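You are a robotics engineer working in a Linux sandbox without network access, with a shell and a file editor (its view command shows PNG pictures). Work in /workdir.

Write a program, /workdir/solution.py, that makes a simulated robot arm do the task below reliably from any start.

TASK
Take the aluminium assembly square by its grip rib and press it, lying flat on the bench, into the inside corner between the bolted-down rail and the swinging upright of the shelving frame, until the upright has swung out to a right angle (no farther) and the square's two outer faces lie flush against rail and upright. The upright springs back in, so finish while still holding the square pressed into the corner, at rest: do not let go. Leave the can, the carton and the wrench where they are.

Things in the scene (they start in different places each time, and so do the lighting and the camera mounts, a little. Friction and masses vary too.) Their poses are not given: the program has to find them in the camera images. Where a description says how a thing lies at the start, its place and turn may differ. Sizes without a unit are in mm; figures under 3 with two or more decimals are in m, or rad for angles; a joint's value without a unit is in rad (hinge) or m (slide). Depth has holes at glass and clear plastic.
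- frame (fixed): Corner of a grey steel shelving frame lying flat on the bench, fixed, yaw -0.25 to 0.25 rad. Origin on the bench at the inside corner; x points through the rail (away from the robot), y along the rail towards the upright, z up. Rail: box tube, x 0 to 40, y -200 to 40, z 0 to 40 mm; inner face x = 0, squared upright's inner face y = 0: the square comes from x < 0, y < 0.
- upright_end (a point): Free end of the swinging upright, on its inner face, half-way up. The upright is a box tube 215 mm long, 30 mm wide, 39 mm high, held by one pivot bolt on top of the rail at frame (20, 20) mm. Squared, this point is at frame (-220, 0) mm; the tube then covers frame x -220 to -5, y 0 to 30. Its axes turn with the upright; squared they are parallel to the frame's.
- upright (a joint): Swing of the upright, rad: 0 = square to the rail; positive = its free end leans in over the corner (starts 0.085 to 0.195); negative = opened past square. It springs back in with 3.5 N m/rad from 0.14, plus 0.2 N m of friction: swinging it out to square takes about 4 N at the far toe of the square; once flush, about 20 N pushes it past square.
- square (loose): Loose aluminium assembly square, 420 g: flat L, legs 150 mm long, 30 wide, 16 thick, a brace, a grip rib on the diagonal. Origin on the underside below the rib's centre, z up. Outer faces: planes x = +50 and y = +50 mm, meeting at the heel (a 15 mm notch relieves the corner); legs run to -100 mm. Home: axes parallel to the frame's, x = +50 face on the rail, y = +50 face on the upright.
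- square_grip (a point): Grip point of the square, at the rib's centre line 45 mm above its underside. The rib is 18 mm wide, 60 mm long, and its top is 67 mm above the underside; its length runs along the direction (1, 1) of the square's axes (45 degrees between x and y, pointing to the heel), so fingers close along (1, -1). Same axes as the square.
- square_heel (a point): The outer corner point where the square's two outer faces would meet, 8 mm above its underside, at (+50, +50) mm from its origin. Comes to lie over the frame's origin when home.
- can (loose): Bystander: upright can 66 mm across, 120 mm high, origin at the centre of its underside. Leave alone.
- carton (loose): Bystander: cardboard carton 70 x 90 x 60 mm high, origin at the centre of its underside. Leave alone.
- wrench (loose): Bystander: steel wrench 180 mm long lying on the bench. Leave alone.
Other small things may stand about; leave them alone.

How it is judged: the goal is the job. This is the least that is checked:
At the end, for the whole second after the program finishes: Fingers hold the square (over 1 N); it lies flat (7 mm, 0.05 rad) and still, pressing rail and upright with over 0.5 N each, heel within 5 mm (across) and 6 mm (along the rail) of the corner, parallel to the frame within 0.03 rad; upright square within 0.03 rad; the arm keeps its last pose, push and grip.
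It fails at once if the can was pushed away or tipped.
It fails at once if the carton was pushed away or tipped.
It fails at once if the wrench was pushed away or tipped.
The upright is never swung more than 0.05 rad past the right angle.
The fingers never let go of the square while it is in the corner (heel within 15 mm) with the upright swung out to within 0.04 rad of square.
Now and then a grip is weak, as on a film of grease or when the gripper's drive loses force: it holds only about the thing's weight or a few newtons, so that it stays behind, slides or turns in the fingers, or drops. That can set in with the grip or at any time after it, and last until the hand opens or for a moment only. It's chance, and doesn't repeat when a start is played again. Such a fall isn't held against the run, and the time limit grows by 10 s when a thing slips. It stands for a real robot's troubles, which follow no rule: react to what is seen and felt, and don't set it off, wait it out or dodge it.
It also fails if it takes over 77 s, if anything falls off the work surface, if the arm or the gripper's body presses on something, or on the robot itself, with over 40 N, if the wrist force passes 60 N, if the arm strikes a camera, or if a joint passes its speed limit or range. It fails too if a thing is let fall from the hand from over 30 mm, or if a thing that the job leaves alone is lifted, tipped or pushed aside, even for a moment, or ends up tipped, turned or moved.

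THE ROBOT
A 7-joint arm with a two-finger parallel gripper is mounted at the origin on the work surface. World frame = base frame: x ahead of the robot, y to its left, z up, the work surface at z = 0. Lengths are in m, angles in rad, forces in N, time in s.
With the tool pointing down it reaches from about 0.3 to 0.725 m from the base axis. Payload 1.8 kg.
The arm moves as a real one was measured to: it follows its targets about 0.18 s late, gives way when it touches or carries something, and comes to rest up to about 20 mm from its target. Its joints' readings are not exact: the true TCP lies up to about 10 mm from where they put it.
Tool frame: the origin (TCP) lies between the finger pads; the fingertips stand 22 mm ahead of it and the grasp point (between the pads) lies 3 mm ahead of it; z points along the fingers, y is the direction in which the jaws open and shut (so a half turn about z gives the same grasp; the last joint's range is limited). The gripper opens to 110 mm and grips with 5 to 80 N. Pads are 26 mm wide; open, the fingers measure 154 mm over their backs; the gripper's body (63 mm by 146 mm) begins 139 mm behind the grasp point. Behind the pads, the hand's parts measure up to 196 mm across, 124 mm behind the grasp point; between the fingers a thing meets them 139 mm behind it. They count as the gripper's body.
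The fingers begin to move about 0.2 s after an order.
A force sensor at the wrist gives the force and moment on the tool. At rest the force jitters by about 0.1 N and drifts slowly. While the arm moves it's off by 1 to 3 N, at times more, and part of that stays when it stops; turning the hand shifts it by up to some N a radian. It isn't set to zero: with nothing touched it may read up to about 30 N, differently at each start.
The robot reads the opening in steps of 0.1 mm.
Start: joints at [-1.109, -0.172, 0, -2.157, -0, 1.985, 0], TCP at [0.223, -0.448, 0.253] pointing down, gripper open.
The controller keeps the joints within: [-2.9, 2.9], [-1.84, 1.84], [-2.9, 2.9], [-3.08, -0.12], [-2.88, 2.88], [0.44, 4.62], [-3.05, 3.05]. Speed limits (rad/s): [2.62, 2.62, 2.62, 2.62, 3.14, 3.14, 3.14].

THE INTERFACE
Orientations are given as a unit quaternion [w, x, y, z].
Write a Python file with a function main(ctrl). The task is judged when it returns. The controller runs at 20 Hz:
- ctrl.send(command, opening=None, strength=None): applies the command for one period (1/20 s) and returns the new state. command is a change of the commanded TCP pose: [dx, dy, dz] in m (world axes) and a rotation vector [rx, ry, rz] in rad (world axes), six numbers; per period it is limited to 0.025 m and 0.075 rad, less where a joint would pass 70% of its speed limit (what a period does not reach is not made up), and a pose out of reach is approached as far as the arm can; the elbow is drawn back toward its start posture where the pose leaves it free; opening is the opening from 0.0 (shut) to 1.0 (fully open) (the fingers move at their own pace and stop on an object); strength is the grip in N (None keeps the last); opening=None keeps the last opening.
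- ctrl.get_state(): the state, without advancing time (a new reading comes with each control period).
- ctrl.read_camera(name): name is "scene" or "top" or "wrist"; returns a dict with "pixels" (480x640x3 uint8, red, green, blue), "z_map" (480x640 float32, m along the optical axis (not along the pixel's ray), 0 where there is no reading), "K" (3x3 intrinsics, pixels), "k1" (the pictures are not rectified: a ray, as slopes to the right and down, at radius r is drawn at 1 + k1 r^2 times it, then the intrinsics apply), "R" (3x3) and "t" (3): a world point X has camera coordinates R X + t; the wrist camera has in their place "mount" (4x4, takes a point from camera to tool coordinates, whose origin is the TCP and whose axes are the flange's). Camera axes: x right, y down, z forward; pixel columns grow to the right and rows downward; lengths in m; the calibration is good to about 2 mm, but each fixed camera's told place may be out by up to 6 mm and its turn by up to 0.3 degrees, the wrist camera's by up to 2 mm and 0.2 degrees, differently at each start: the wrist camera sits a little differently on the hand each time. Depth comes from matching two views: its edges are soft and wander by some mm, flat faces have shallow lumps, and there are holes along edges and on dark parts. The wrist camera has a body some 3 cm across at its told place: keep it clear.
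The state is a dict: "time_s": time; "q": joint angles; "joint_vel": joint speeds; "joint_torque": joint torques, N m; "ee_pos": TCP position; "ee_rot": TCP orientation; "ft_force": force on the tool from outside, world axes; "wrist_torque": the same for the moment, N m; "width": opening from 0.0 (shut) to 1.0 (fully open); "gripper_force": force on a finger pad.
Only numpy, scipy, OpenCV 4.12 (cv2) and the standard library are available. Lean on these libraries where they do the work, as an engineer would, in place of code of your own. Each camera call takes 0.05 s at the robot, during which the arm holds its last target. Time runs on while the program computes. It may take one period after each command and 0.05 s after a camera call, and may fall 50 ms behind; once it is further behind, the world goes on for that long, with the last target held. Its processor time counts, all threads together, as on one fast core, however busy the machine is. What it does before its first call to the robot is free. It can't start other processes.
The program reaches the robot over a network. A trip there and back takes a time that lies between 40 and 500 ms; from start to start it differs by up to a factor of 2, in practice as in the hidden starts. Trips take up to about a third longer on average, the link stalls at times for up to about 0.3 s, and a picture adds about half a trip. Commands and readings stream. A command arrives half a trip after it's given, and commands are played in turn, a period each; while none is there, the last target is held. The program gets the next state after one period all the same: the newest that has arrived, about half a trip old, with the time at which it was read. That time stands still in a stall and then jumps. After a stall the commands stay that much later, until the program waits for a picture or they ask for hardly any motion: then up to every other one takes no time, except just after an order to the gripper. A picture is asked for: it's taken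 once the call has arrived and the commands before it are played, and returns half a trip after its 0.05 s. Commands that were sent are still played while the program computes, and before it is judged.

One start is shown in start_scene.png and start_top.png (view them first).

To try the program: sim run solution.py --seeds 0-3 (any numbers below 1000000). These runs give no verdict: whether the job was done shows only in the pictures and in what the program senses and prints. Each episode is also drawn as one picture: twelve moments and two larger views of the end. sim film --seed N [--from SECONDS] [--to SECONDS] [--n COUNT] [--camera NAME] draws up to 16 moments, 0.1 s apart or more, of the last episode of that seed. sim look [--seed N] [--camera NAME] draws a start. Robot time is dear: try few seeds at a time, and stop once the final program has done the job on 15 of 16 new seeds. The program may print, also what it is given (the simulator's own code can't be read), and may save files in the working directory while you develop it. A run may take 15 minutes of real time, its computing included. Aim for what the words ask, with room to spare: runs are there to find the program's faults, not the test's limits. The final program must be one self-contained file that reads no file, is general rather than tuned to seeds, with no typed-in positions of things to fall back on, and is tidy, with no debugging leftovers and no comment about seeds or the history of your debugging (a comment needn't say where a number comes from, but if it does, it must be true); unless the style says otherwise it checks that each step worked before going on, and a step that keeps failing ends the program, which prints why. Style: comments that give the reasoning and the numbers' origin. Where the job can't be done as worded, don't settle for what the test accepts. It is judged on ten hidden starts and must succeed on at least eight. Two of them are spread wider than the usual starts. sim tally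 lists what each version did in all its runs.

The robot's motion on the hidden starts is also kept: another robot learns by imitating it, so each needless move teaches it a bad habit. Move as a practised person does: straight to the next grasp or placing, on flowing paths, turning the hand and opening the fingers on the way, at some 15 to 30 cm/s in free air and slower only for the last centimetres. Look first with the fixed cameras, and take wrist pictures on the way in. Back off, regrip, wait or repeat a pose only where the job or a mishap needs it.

View /workdir/start_scene.png

View /workdir/start_top.png

```bash
cd /workdir; ls -la; sim --help; sim run --help; sim look --help; sim film --help; python3 -c "import matplotlib; print(matplotlib.__version__)"; nproc
```

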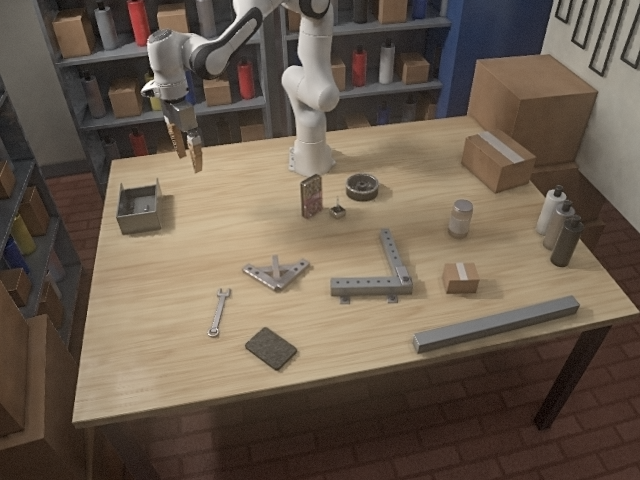

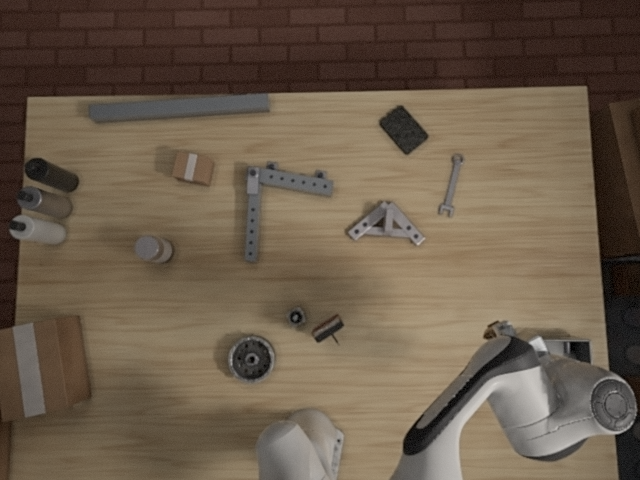

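```text
total 824
drwxr-xr-x  3 agent agent   4096 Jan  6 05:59 .
drwxr-xr-x 23 root  root    4096 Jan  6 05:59 ..
drwxr-xr-x  2 agent agent   4096 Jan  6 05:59 pics
-rw-r--r--  1 agent agent 421349 Jan  1  1970 start_scene.png
-rw-r--r--  1 agent agent 407347 Jan  1  1970 start_top.png
usage: sim [-h] {run,look,film,tally} ...

positional arguments:
  {run,look,film,tally}

options:
  -h, --help            show this help message and exit
usage: sim run [-h] [--seeds SEEDS] [--film] program

positional arguments:
  program

options:
  -h, --help     show this help message and exit
  --seeds SEEDS
  --film
usage: sim look [-h] [--seed SEED] [--camera CAMERA]

options:
  -h, --help       show this help message and exit
  --seed SEED
  --camera CAMERA
usage: sim film [-h] [--seed SEED] [--from START] [--to STOP] [--n N]
                [--camera CAMERA]

options:
  -h, --help       show this help message and exit
  --seed SEED
  --from START
  --to STOP
  --n N
  --camera CAMERA
4
Traceback (most recent call last):
  File "<string>", line 1, in <module>
    import matplotlib; print(matplotlib.__version__)
    ^^^^^^^^^^^^^^^^^
ModuleNotFoundError: No module named 'matplotlib'
```

```bash
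cd /workdir; mkdir -p data; cat > grab.py <<'E'
import numpy as np, pickle, os, glob
def main(ctrl):
    d={'s':ctrl.get_state()}
    for n in ('top','scene','wrist'):
        d[n]=ctrl.read_camera(n)
        print(n, ctrl.get_state()['time_s'])
    k=len(glob.glob('data/g*.pkl'))
    import time
    pickle.dump(d,open('data/g%d.pkl'%(time.time()*1000%1e9),'wb'))
    print(d['s'])
    for n in ('top','scene','wrist'):
        print({a:b for a,b in d[n].items() if a not in('pixels','z_map')})
E
time sim run grab.py --seeds 0-7 | head -120; ls data pics
```

```text
seed 0: ran (2.88 s)
  peaks (forces smoothed over 0.04 s; joint_speed as a share of its limit): {'wrist_N': 0.04, 'joint_speed': 0.0}
  printed:
    top 0.35
    scene 0.9167
    wrist 1.4333
    {'time_s': 0.0, 'q': array([-1.10900418e+00, -1.70876023e-01,  2.02026719e-05, -2.15854184e+00,
           -1.50158354e-07,  1.98489455e+00,  7.49397575e-06]), 'joint_vel': array([-0.0005979 , -0.00064036, -0.00019308, -0.0004259 ,  0.00037332,
            0.00083099,  0.00030593]), 'joint_torque': array([-7.82663715e-03, -2.71938312e+01, -1.73620718e-01,  2.54286795e+01,
            7.53498838e-01,  2.71330192e+00,  4.84308282e-02]), 'ee_pos': array([ 0.22241913, -0.44688781,  0.25183715]), 'ee_rot': array([-7.28027979e-04,  8.50165173e-01, -5.26514253e-01, -1.17896287e-03]), 'ft_force': array([  5.04319688,   9.51470014, -15.92574676]), 'wrist_torque': array([ 0.2846898 , -0.01703841,  0.07770535]), 'gripper_force': 0.0, 'width': 0.9999999999999999}
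    {'K': array([[487.34421902,   0.        , 320.76483586],
           [  0.        , 487.34421902, 235.82461073],
           [  0.        ,   0.        ,   1.        ]]), 'k1': 0.023049336741944954, 'R': array([[-0.00732416, -0.99997207,  0.00148679],
           [-0.99008684,  0.00704318, -0.14027984],
           [ 0.14026545, -0.00249948, -0.99011078]]), 't': array([-0.06901969,  0.54501029,  1.24869523])}
    {'K': array([[513.07407414,   0.        , 320.84716474],
           [  0.        , 513.07407414, 248.04864211],
           [  0.        ,   0.        ,   1.        ]]), 'k1': -0.10036499511269989, 'R': array([[ 0.20337858,  0.9790863 ,  0.00521213],
           [ 0.68211084, -0.13786703, -0.71813473],
           [-0.70239729,  0.14960847, -0.69588458]]), 't': array([-0.05380157, -0.32771572,  2.02700257])}
    {'K': array([[450.10501493,   0.        , 331.03062966],
           [  0.        , 450.10501493, 241.9271469 ],
           [  0.        ,   0.        ,   1.        ]]), 'k1': -0.06692056283463012, 'mount': array([[-4.35498309e-04, -9.74996752e-01, -2.22218683e-01,
             7.31046495e-02],
           [ 9.99999889e-01, -3.84150314e-04, -2.74292651e-04,
             8.46043717e-03],
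           [ 1.82069067e-04, -2.22218777e-01,  9.74996811e-01,
            -1.99543582e-01],
           [ 0.00000000e+00,  0.00000000e+00,  0.00000000e+00,
             1.00000000e+00]])}
seed 1: ran (2.4 s)
  peaks (forces smoothed over 0.04 s; joint_speed as a share of its limit): {'wrist_N': 0.04, 'joint_speed': 0.0}
  printed:
    top 0.25
    scene 0.625
    wrist 0.975
    {'time_s': 0.0, 'q': array([-1.10899925e+00, -1.70871510e-01,  1.33359701e-05, -2.15854674e+00,
            1.24075972e-06,  1.98490757e+00, -2.23831013e-06]), 'joint_vel': array([-5.10317048e-04, -4.17934202e-04,  9.49613609e-04,  9.22340998e-05,
            4.48496996e-04,  3.76361544e-04,  4.77521540e-04]), 'joint_torque': array([-6.94255643e-03, -2.71872528e+01, -1.70458242e-01,  2.54365104e+01,
            7.59358794e-01,  2.71582849e+00,  4.83278281e-02]), 'ee_pos': array([ 0.22241957, -0.44688971,  0.25183372]), 'ee_rot': array([-7.28121714e-04,  8.50167105e-01, -5.26511139e-01, -1.17678159e-03]), 'ft_force': array([ 1.36762987, -9.19778405, -4.11009961]), 'wrist_torque': array([ 0.02153235, -0.00651024,  0.00166483]), 'gripper_force': 0.0, 'width': 0.9999999999999999}
    {'K': array([[487.34421902,   0.        , 320.76483586],
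           [  0.        , 487.34421902, 235.82461073],
           [  0.        ,   0.        ,   1.        ]]), 'k1': 0.023049336741944954, 'R': array([[-0.01997718, -0.9997917 , -0.00417901],
           [-0.98876154,  0.02037585, -0.1481062 ],
           [ 0.1481605 ,  0.0011733 , -0.98896263]]), 't': array([-0.04665473,  0.54132728,  1.26797876])}
    {'K': array([[513.07407414,   0.        , 320.84716474],
           [  0.        , 513.07407414, 248.04864211],
           [  0.        ,   0.        ,   1.        ]]), 'k1': -0.10036499511269989, 'R': array([[ 0.22464796,  0.97440829,  0.00786033],
           [ 0.66822976, -0.14817802, -0.72904887],
           [-0.70922654,  0.16903185, -0.68441651]]), 't': array([-0.07302801, -0.32793422,  2.00992771])}
    {'K': array([[450.10501493,   0.        , 331.03062966],
           [  0.        , 450.10501493, 241.9271469 ],
           [  0.        ,   0.        ,   1.        ]]), 'k1': -0.06692056283463012, 'mount': array([[-4.35498309e-04, -9.74996752e-01, -2.22218683e-01,
             7.31045861e-02],
           [ 9.99999889e-01, -3.84150314e-04, -2.74292651e-04,
             8.46093690e-03],
           [ 1.82069067e-04, -2.22218777e-01,  9.74996811e-01,
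            -1.99544051e-01],
           [ 0.00000000e+00,  0.00000000e+00,  0.00000000e+00,
             1.00000000e+00]])}
seed 2: ran (2.78 s)
  peaks (forces smoothed over 0.04 s; joint_speed as a share of its limit): {'wrist_N': 0.04, 'joint_speed': 0.0}
  printed:
    top 0.3583
    scene 0.8333
    wrist 1.2667
    {'time_s': 0.0, 'q': array([-1.10899262e+00, -1.70871342e-01,  1.65027707e-05, -2.15854230e+00,
           -4.11623613e-06,  1.98491152e+00,  1.04311992e-06]), 'joint_vel': array([ 3.74390852e-04, -1.78967159e-04,  6.61879130e-04, -8.62543518e-04,
            3.74560642e-04,  7.07582403e-05,  2.92381881e-04]), 'joint_torque': array([-7.94531401e-03, -2.71932911e+01, -1.80290181e-01,  2.54286078e+01,
            7.55301061e-01,  2.71374839e+00,  4.13152483e-02]), 'ee_pos': array([ 0.22242399, -0.44689095,  0.25183608]), 'ee_rot': array([-7.23636812e-04,  8.50169381e-01, -5.26507474e-01, -1.17472261e-03]), 'ft_force': array([ -0.37866108,  -3.40039424, -13.70088153]), 'wrist_torque': array([ 0.10057816, -0.19606708,  0.04427425]), 'gripper_force': 0.0, 'width': 0.9999999999999999}
    {'K': array([[487.34421902,   0.        , 320.76483586],
           [  0.        , 487.34421902, 235.82461073],
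           [  0.        ,   0.        ,   1.        ]]), 'k1': 0.023049336741944954, 'R': array([[ 0.01448486, -0.99959514,  0.02448966],
           [-0.9893957 , -0.01786848, -0.14414186],
           [ 0.14452109, -0.02214209, -0.98925395]]), 't': array([-0.08017245,  0.54637252,  1.27222482])}
    {'K': array([[513.07407414,   0.        , 320.84716474],
           [  0.        , 513.07407414, 248.04864211],
           [  0.        ,   0.        ,   1.        ]]), 'k1': -0.10036499511269989, 'R': array([[ 0.20571265,  0.97848446, -0.01582603],
           [ 0.67719375, -0.15400782, -0.71950693],
           [-0.70646368,  0.13729439, -0.69430491]]), 't': array([-0.04334138, -0.34508917,  2.03116155])}
    {'K': array([[450.10501493,   0.        , 331.03062966],
           [  0.        , 450.10501493, 241.9271469 ],
           [  0.        ,   0.        ,   1.        ]]), 'k1': -0.06692056283463012, 'mount': array([[-4.35498309e-04, -9.74996752e-01, -2.22218683e-01,
             7.31041808e-02],
           [ 9.99999889e-01, -3.84150314e-04, -2.74292651e-04,
             8.46198302e-03],
           [ 1.82069067e-04, -2.22218777e-01,  9.74996811e-01,
            -1.99544804e-01],
           [ 0.00000000e+00,  0.00000000e+00,  0.00000000e+00,
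             1.00000000e+00]])}
seed 3: ran (2.98 s)
  peaks (forces smoothed over 0.04 s; joint_speed as a share of its limit): {'wrist_N': 0.04, 'joint_speed': 0.0}
  printed:
    top 0.3833
    scene 0.9917
    wrist 1.5333
    {'time_s': 0.0, 'q': array([-1.10899740e+00, -1.70872228e-01,  1.15848906e-05, -2.15854286e+00,
            7.86769635e-06,  1.98490498e+00,  2.59573983e-06]), 'joint_vel': array([ 6.17560653e-05, -6.07605953e-05,  1.84753885e-04, -7.23093050e-04,
            8.43894157e-05, -4.42685710e-04,  2.14276406e-04]), 'joint_torque': array([-1.26652311e-03, -2.71904819e+01, -1.76855671e-01,  2.54226000e+01,
            7.55130035e-01,  2.71756666e+00,  4.97007684e-02]), 'ee_pos': array([ 0.22242156, -0.4468896 ,  0.25183569]), 'ee_rot': array([-7.30294756e-04,  8.50165162e-01, -5.26514277e-01, -1.17425640e-03]), 'ft_force': array([4.52964642, 0.07480644, 0.60469984]), 'wrist_torque': array([-0.00653333, -0.06364999,  0.02943802]), 'gripper_force': 0.0, 'width': 0.9999999999999999}
    {'K': array([[487.34421902,   0.        , 320.76483586],
           [  0.        , 487.34421902, 235.82461073],
           [  0.        ,   0.        ,   1.        ]]), 'k1': 0.023049336741944954, 'R': array([[ 0.02327765, -0.99971021, -0.00613614],
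           [-0.99286224, -0.02239918, -0.11714461],
           [ 0.11697321,  0.0088192 , -0.99309591]]), 't': array([-0.05939886,  0.52393231,  1.28806385])}
    {'K': array([[513.07407414,   0.        , 320.84716474],
           [  0.        , 513.07407414, 248.04864211],
           [  0.        ,   0.        ,   1.        ]]), 'k1': -0.10036499511269989, 'R': array([[ 0.20552205,  0.9786365 , -0.00559423],
           [ 0.67949896, -0.14680973, -0.71883799],
           [-0.70430238,  0.14393578, -0.69515512]]), 't': array([-0.03958192, -0.34847151,  2.03300862])}
    {'K': array([[450.10501493,   0.        , 331.03062966],
           [  0.        , 450.10501493, 241.9271469 ],
           [  0.        ,   0.        ,   1.        ]]), 'k1': -0.06692056283463012, 'mount': array([[-4.35498309e-04, -9.74996752e-01, -2.22218683e-01,
             7.31043542e-02],
           [ 9.99999889e-01, -3.84150314e-04, -2.74292651e-04,
             8.46090973e-03],
           [ 1.82069067e-04, -2.22218777e-01,  9.74996811e-01,
            -1.99543833e-01],
           [ 0.00000000e+00,  0.00000000e+00,  0.00000000e+00,
             1.00000000e+00]])}
data:
g215233639.pkl
g215235238.pkl
g215235270.pkl
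g215235278.pkl
g215248637.pkl
g215251045.pkl
g215251050.pkl

pics:

real	0m34.020s
user	0m0.085s
sys	0m0.014s
```

```bash
cd /workdir; ls -la data pics; cat > view.py <<'E'
import numpy as np,cv2,pickle,glob
fs=sorted(glob.glob('data/g*.pkl'))
ims=[pickle.load(open(f,'rb')) for f in fs]
t=[d['top']['pixels'][:,:,::-1] for d in ims]
t+= [ims[0]['wrist']['pixels'][:,:,::-1]]*(9-len(t))
cv2.imwrite('v.png',np.vstack([np.hstack(t[i:i+3]) for i in (0,3,6)]))
def cloud(c):
    v,u=np.mgrid[:480,:640]
    n=cv2.undistortPoints(np.stack([u,v],-1).reshape(-1,1,2).astype(float),c['K'],np.array([c['k1'],0,0,0])).reshape(480,640,2)
    z=c['z_map'];P=np.dstack([n*z[...,None],z])
    return (P-c['t'])@c['R']
out=[]
for d in ims[:2]:
  row=[]
  for n in('top','scene'):
    X=cloud(d[n]);h=np.clip((X[...,2]+.01)/.09*255,0,255).astype(np.uint8)
    im=cv2.applyColorMap(h,cv2.COLORMAP_TURBO);im[d[n]['z_map']==0]=0
    row.append(cv2.resize(im[100:400,120:520],None,fx=2.4,fy=2.4,interpolation=0))
  out.append(np.hstack(row))
cv2.imwrite('v2.png',np.vstack(out))
E
python3 view.py
```

View /workdir/v.png

View /workdir/v2.png

```text
data:
total 50440
drwxr-xr-x 2 agent agent    4096 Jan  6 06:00 .
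drwxr-xr-x 4 agent agent    4096 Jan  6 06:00 ..
-rw-r--r-- 1 agent agent 6453210 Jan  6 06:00 g215233639.pkl
-rw-r--r-- 1 agent agent 6453210 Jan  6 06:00 g215235238.pkl
-rw-r--r-- 1 agent agent 6453210 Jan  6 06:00 g215235270.pkl
-rw-r--r-- 1 agent agent 6453210 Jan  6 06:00 g215235278.pkl
-rw-r--r-- 1 agent agent 6453210 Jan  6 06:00 g215248637.pkl
-rw-r--r-- 1 agent agent 6453210 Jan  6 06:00 g215251045.pkl
-rw-r--r-- 1 agent agent 6453210 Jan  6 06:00 g215251050.pkl
-rw-r--r-- 1 agent agent 6453210 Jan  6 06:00 g215252097.pkl

pics:
total 8
drwxr-xr-x 2 agent agent 4096 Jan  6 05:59 .
drwxr-xr-x 4 agent agent 4096 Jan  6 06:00 ..
```

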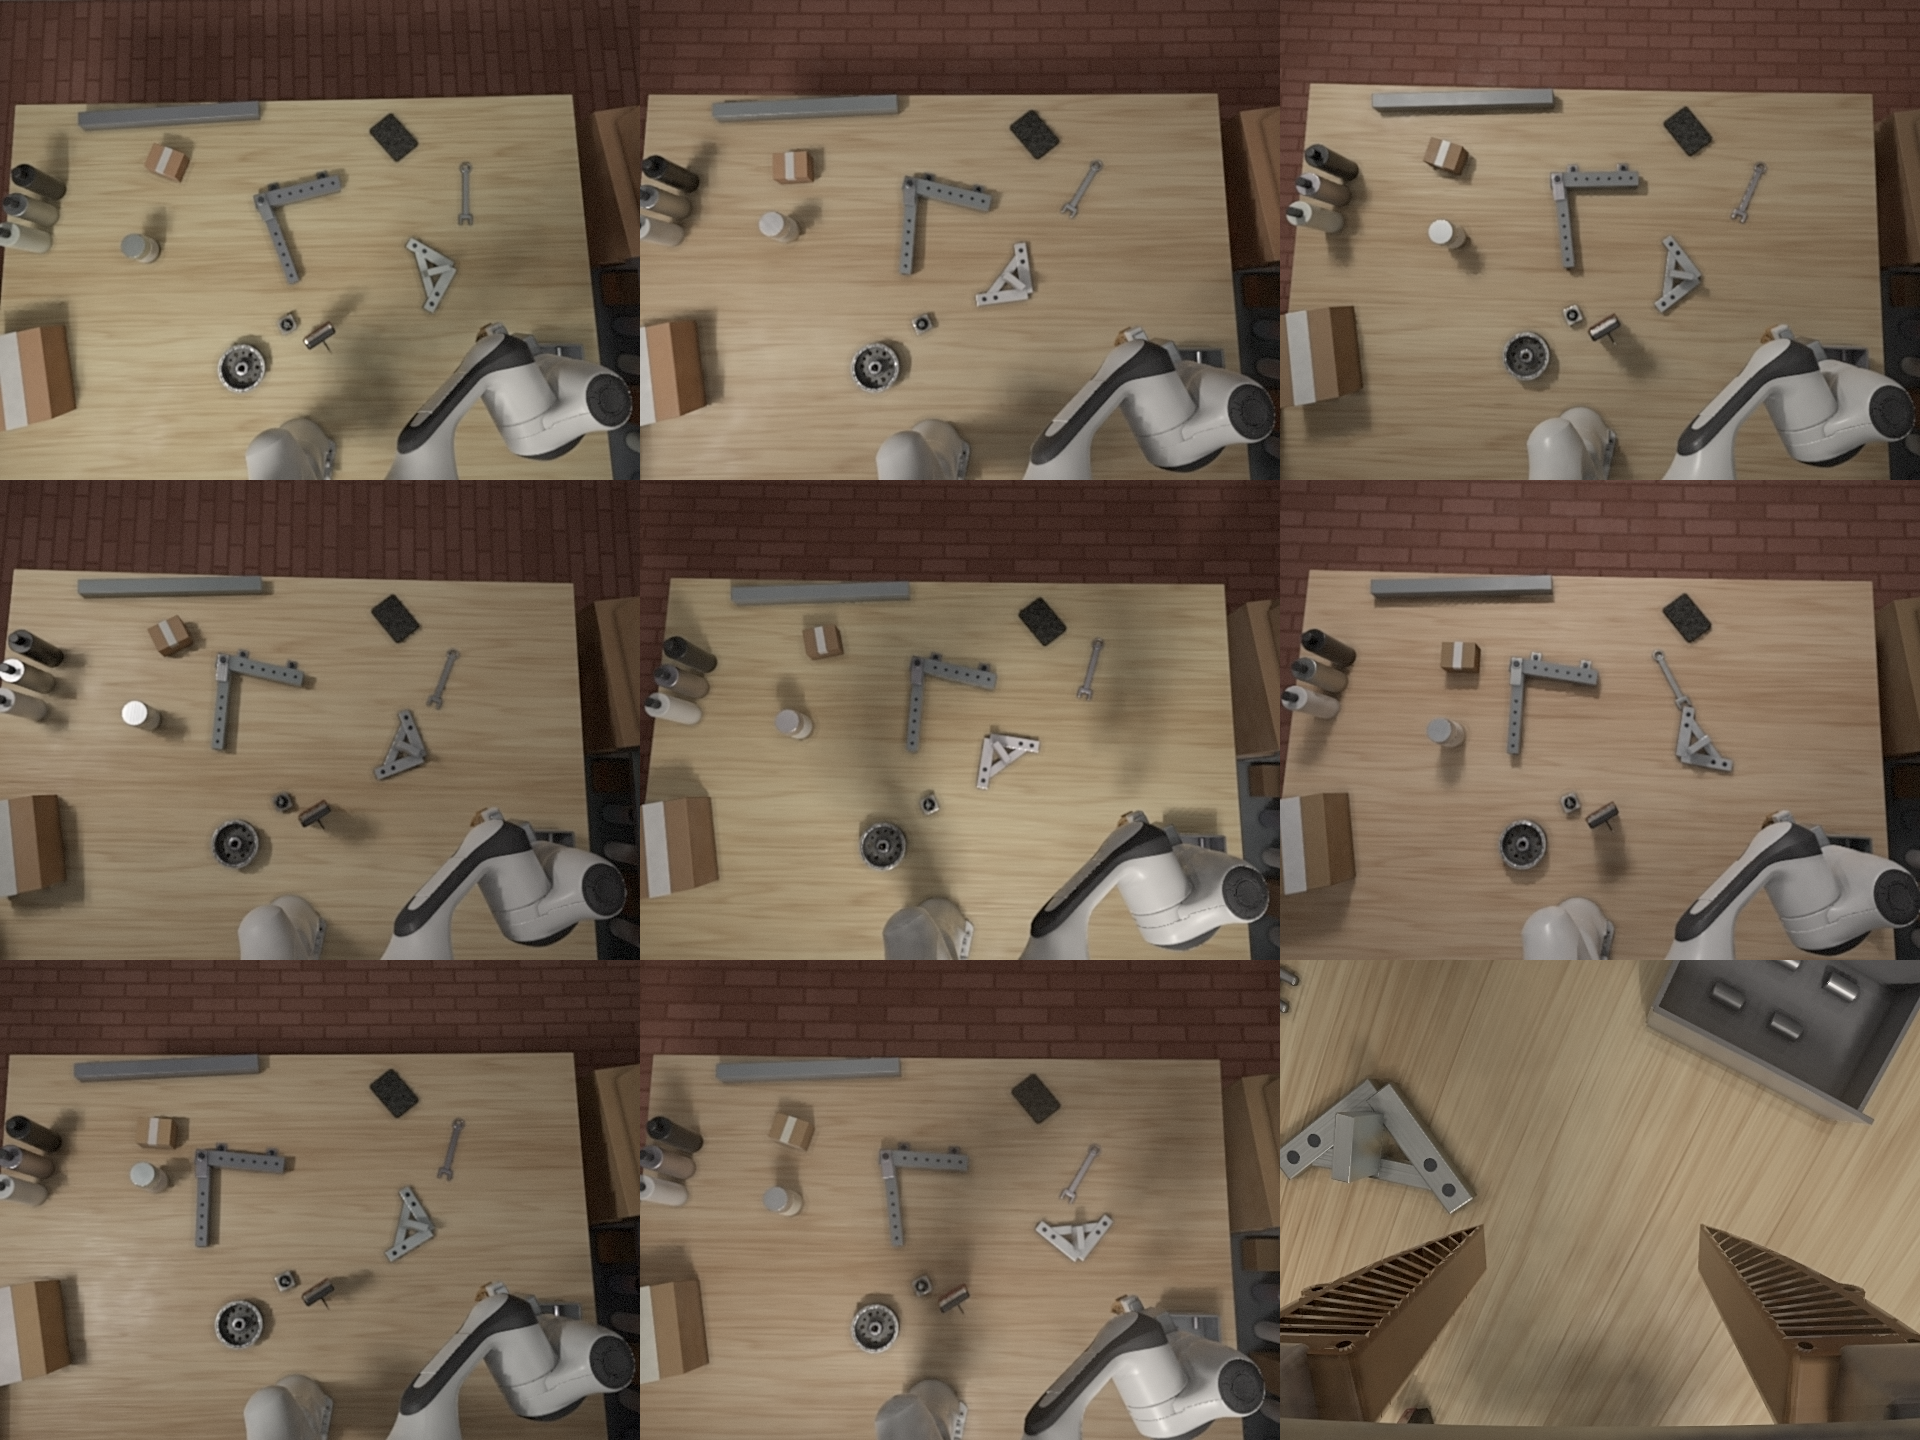

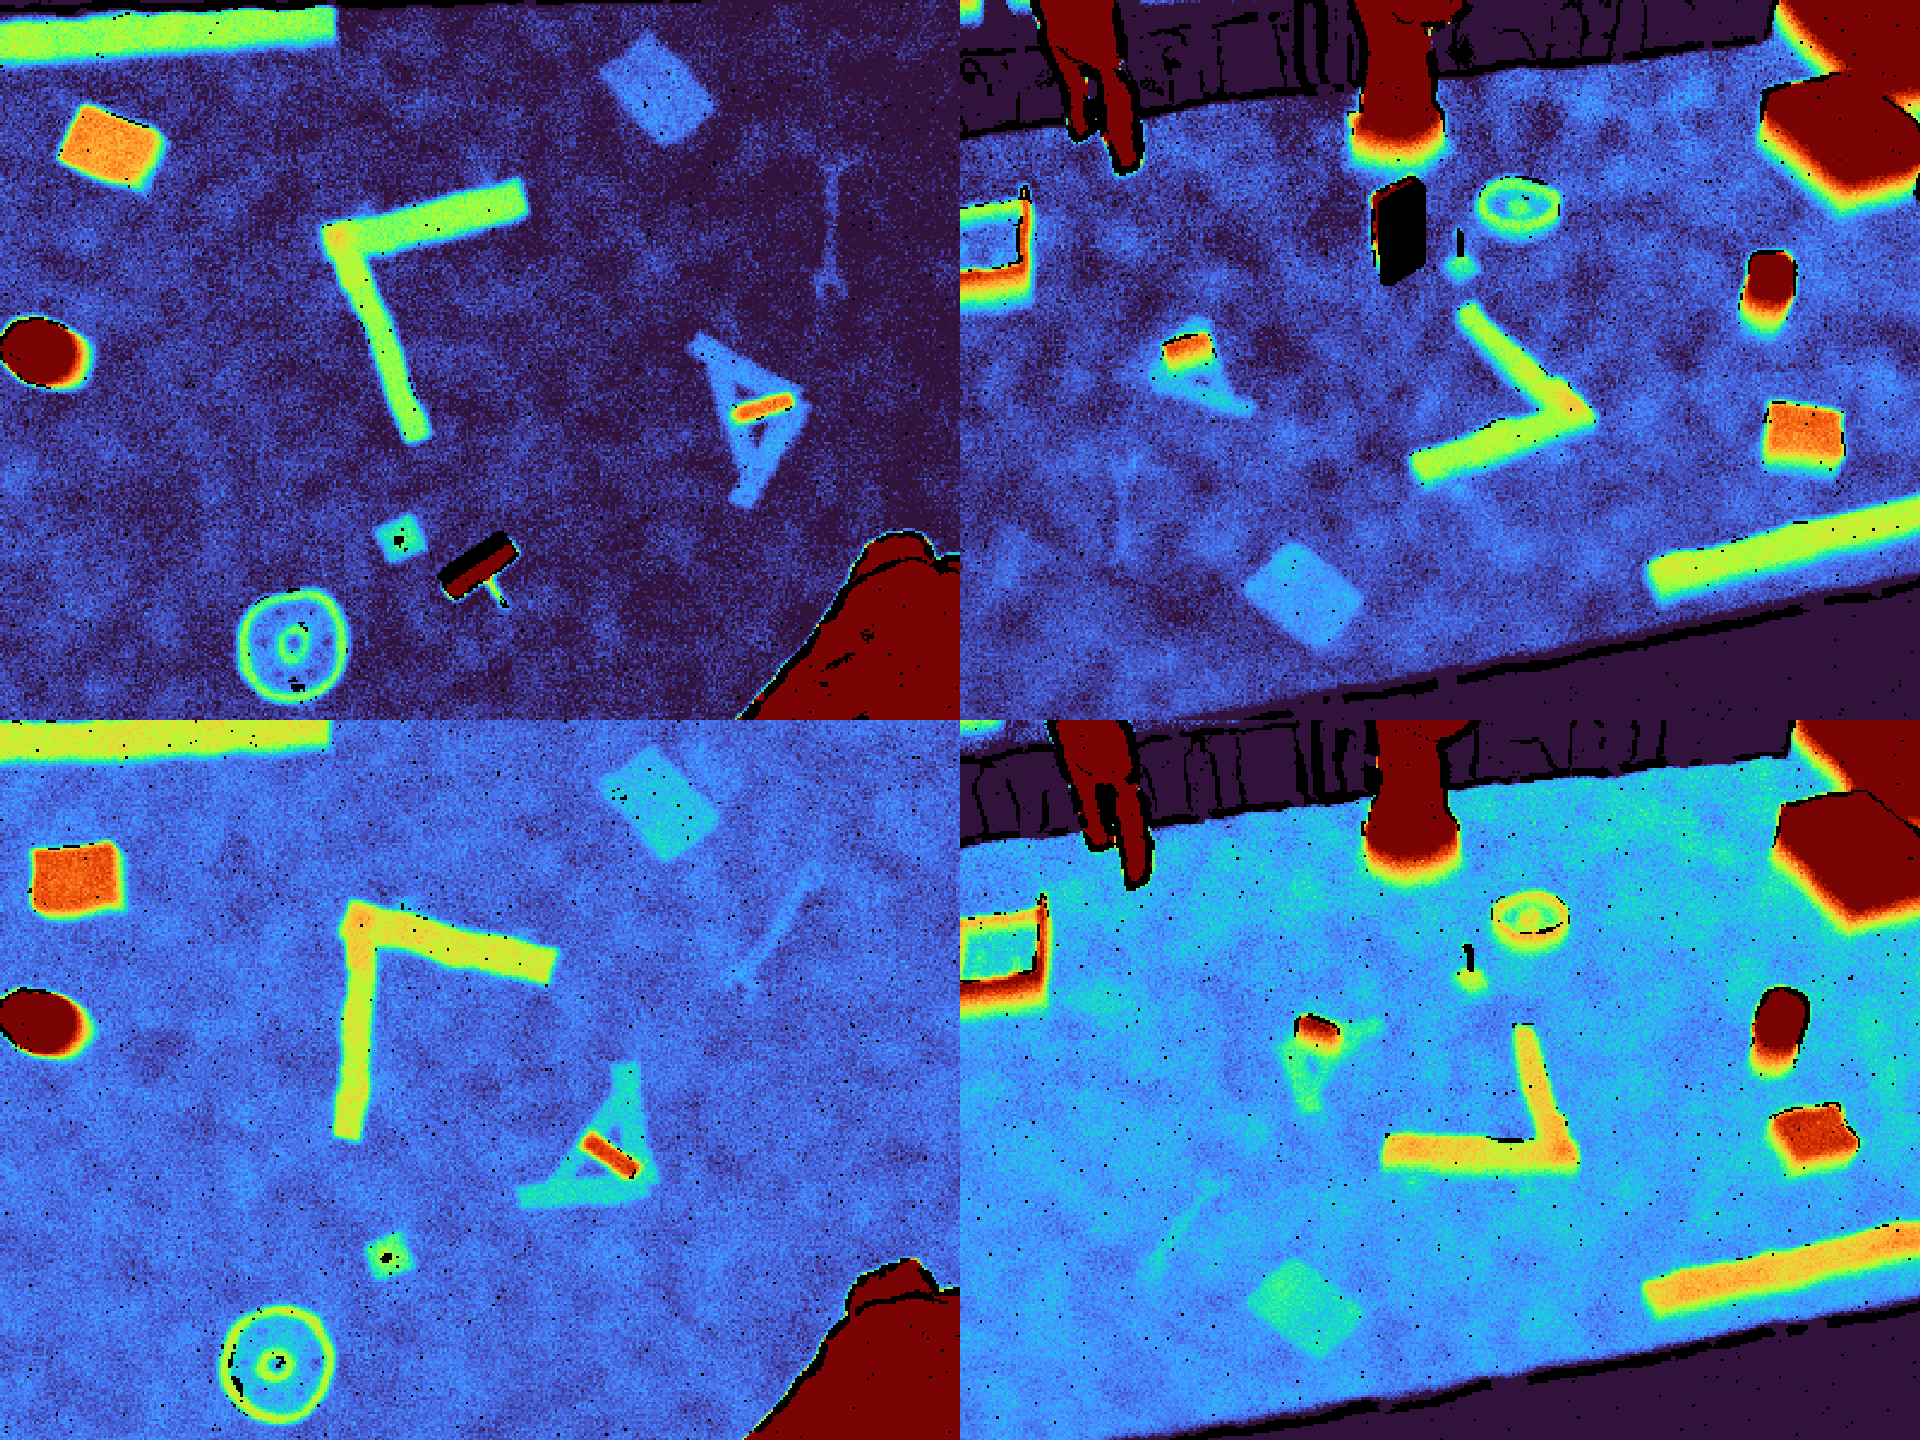

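```bash
cd /workdir; cat > view2.py <<'E'
import numpy as np,cv2,pickle,glob
from scipy.spatial.transform import Rotation as Ro
fs=sorted(glob.glob('data/g*.pkl'))
out=[]
for f in (fs[0],fs[2],fs[7]):
    d=pickle.load(open(f,'rb'));c=d['wrist'];s=d['s']
    T=np.eye(4);T[:3,:3]=Ro.from_quat(np.roll(s['ee_rot'],-1)).as_matrix();T[:3,3]=s['ee_pos'];T=T@c['mount']
    v,u=np.mgrid[:480,:640]
    n=cv2.undistortPoints(np.stack([u,v],-1).reshape(-1,1,2).astype(float),c['K'],np.array([c['k1'],0,0,0])).reshape(480,640,2)
    z=c['z_map'];X=np.dstack([n*z[...,None],z])@T[:3,:3].T+T[:3,3]
    m=(abs(X[...,2])<.012)&(z>0);A=np.c_[X[m][:,:2]-X[m][:,:2].mean(0),np.ones(m.sum())];p=np.linalg.lstsq(A,X[m][:,2],rcond=None)[0];print(p,(A@p-X[m][:,2]).std())
    h=np.clip((X[...,2]+.01)/.09*255,0,255).astype(np.uint8)
    im=cv2.applyColorMap(h,cv2.COLORMAP_TURBO);im[z==0]=0
    px=c['pixels'].astype(float);g=(px[...,0]-px[...,2])/(px.sum(2)+10)
    out.append(np.hstack([c['pixels'][:,:,::-1],im,cv2.cvtColor(np.clip(g*1000+50,0,255).astype(np.uint8),8)]))
cv2.imwrite('v2.png',np.vstack(out))
E
python3 view2.py
```

View /workdir/v2.png

```text
[-0.00872878 -0.0162474   0.00385718] 0.0011590504677031713
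[-0.00826656 -0.01565652  0.00377971] 0.0010936157275561063
[-0.00843564 -0.0159498   0.00477385] 0.001102304246779153
```

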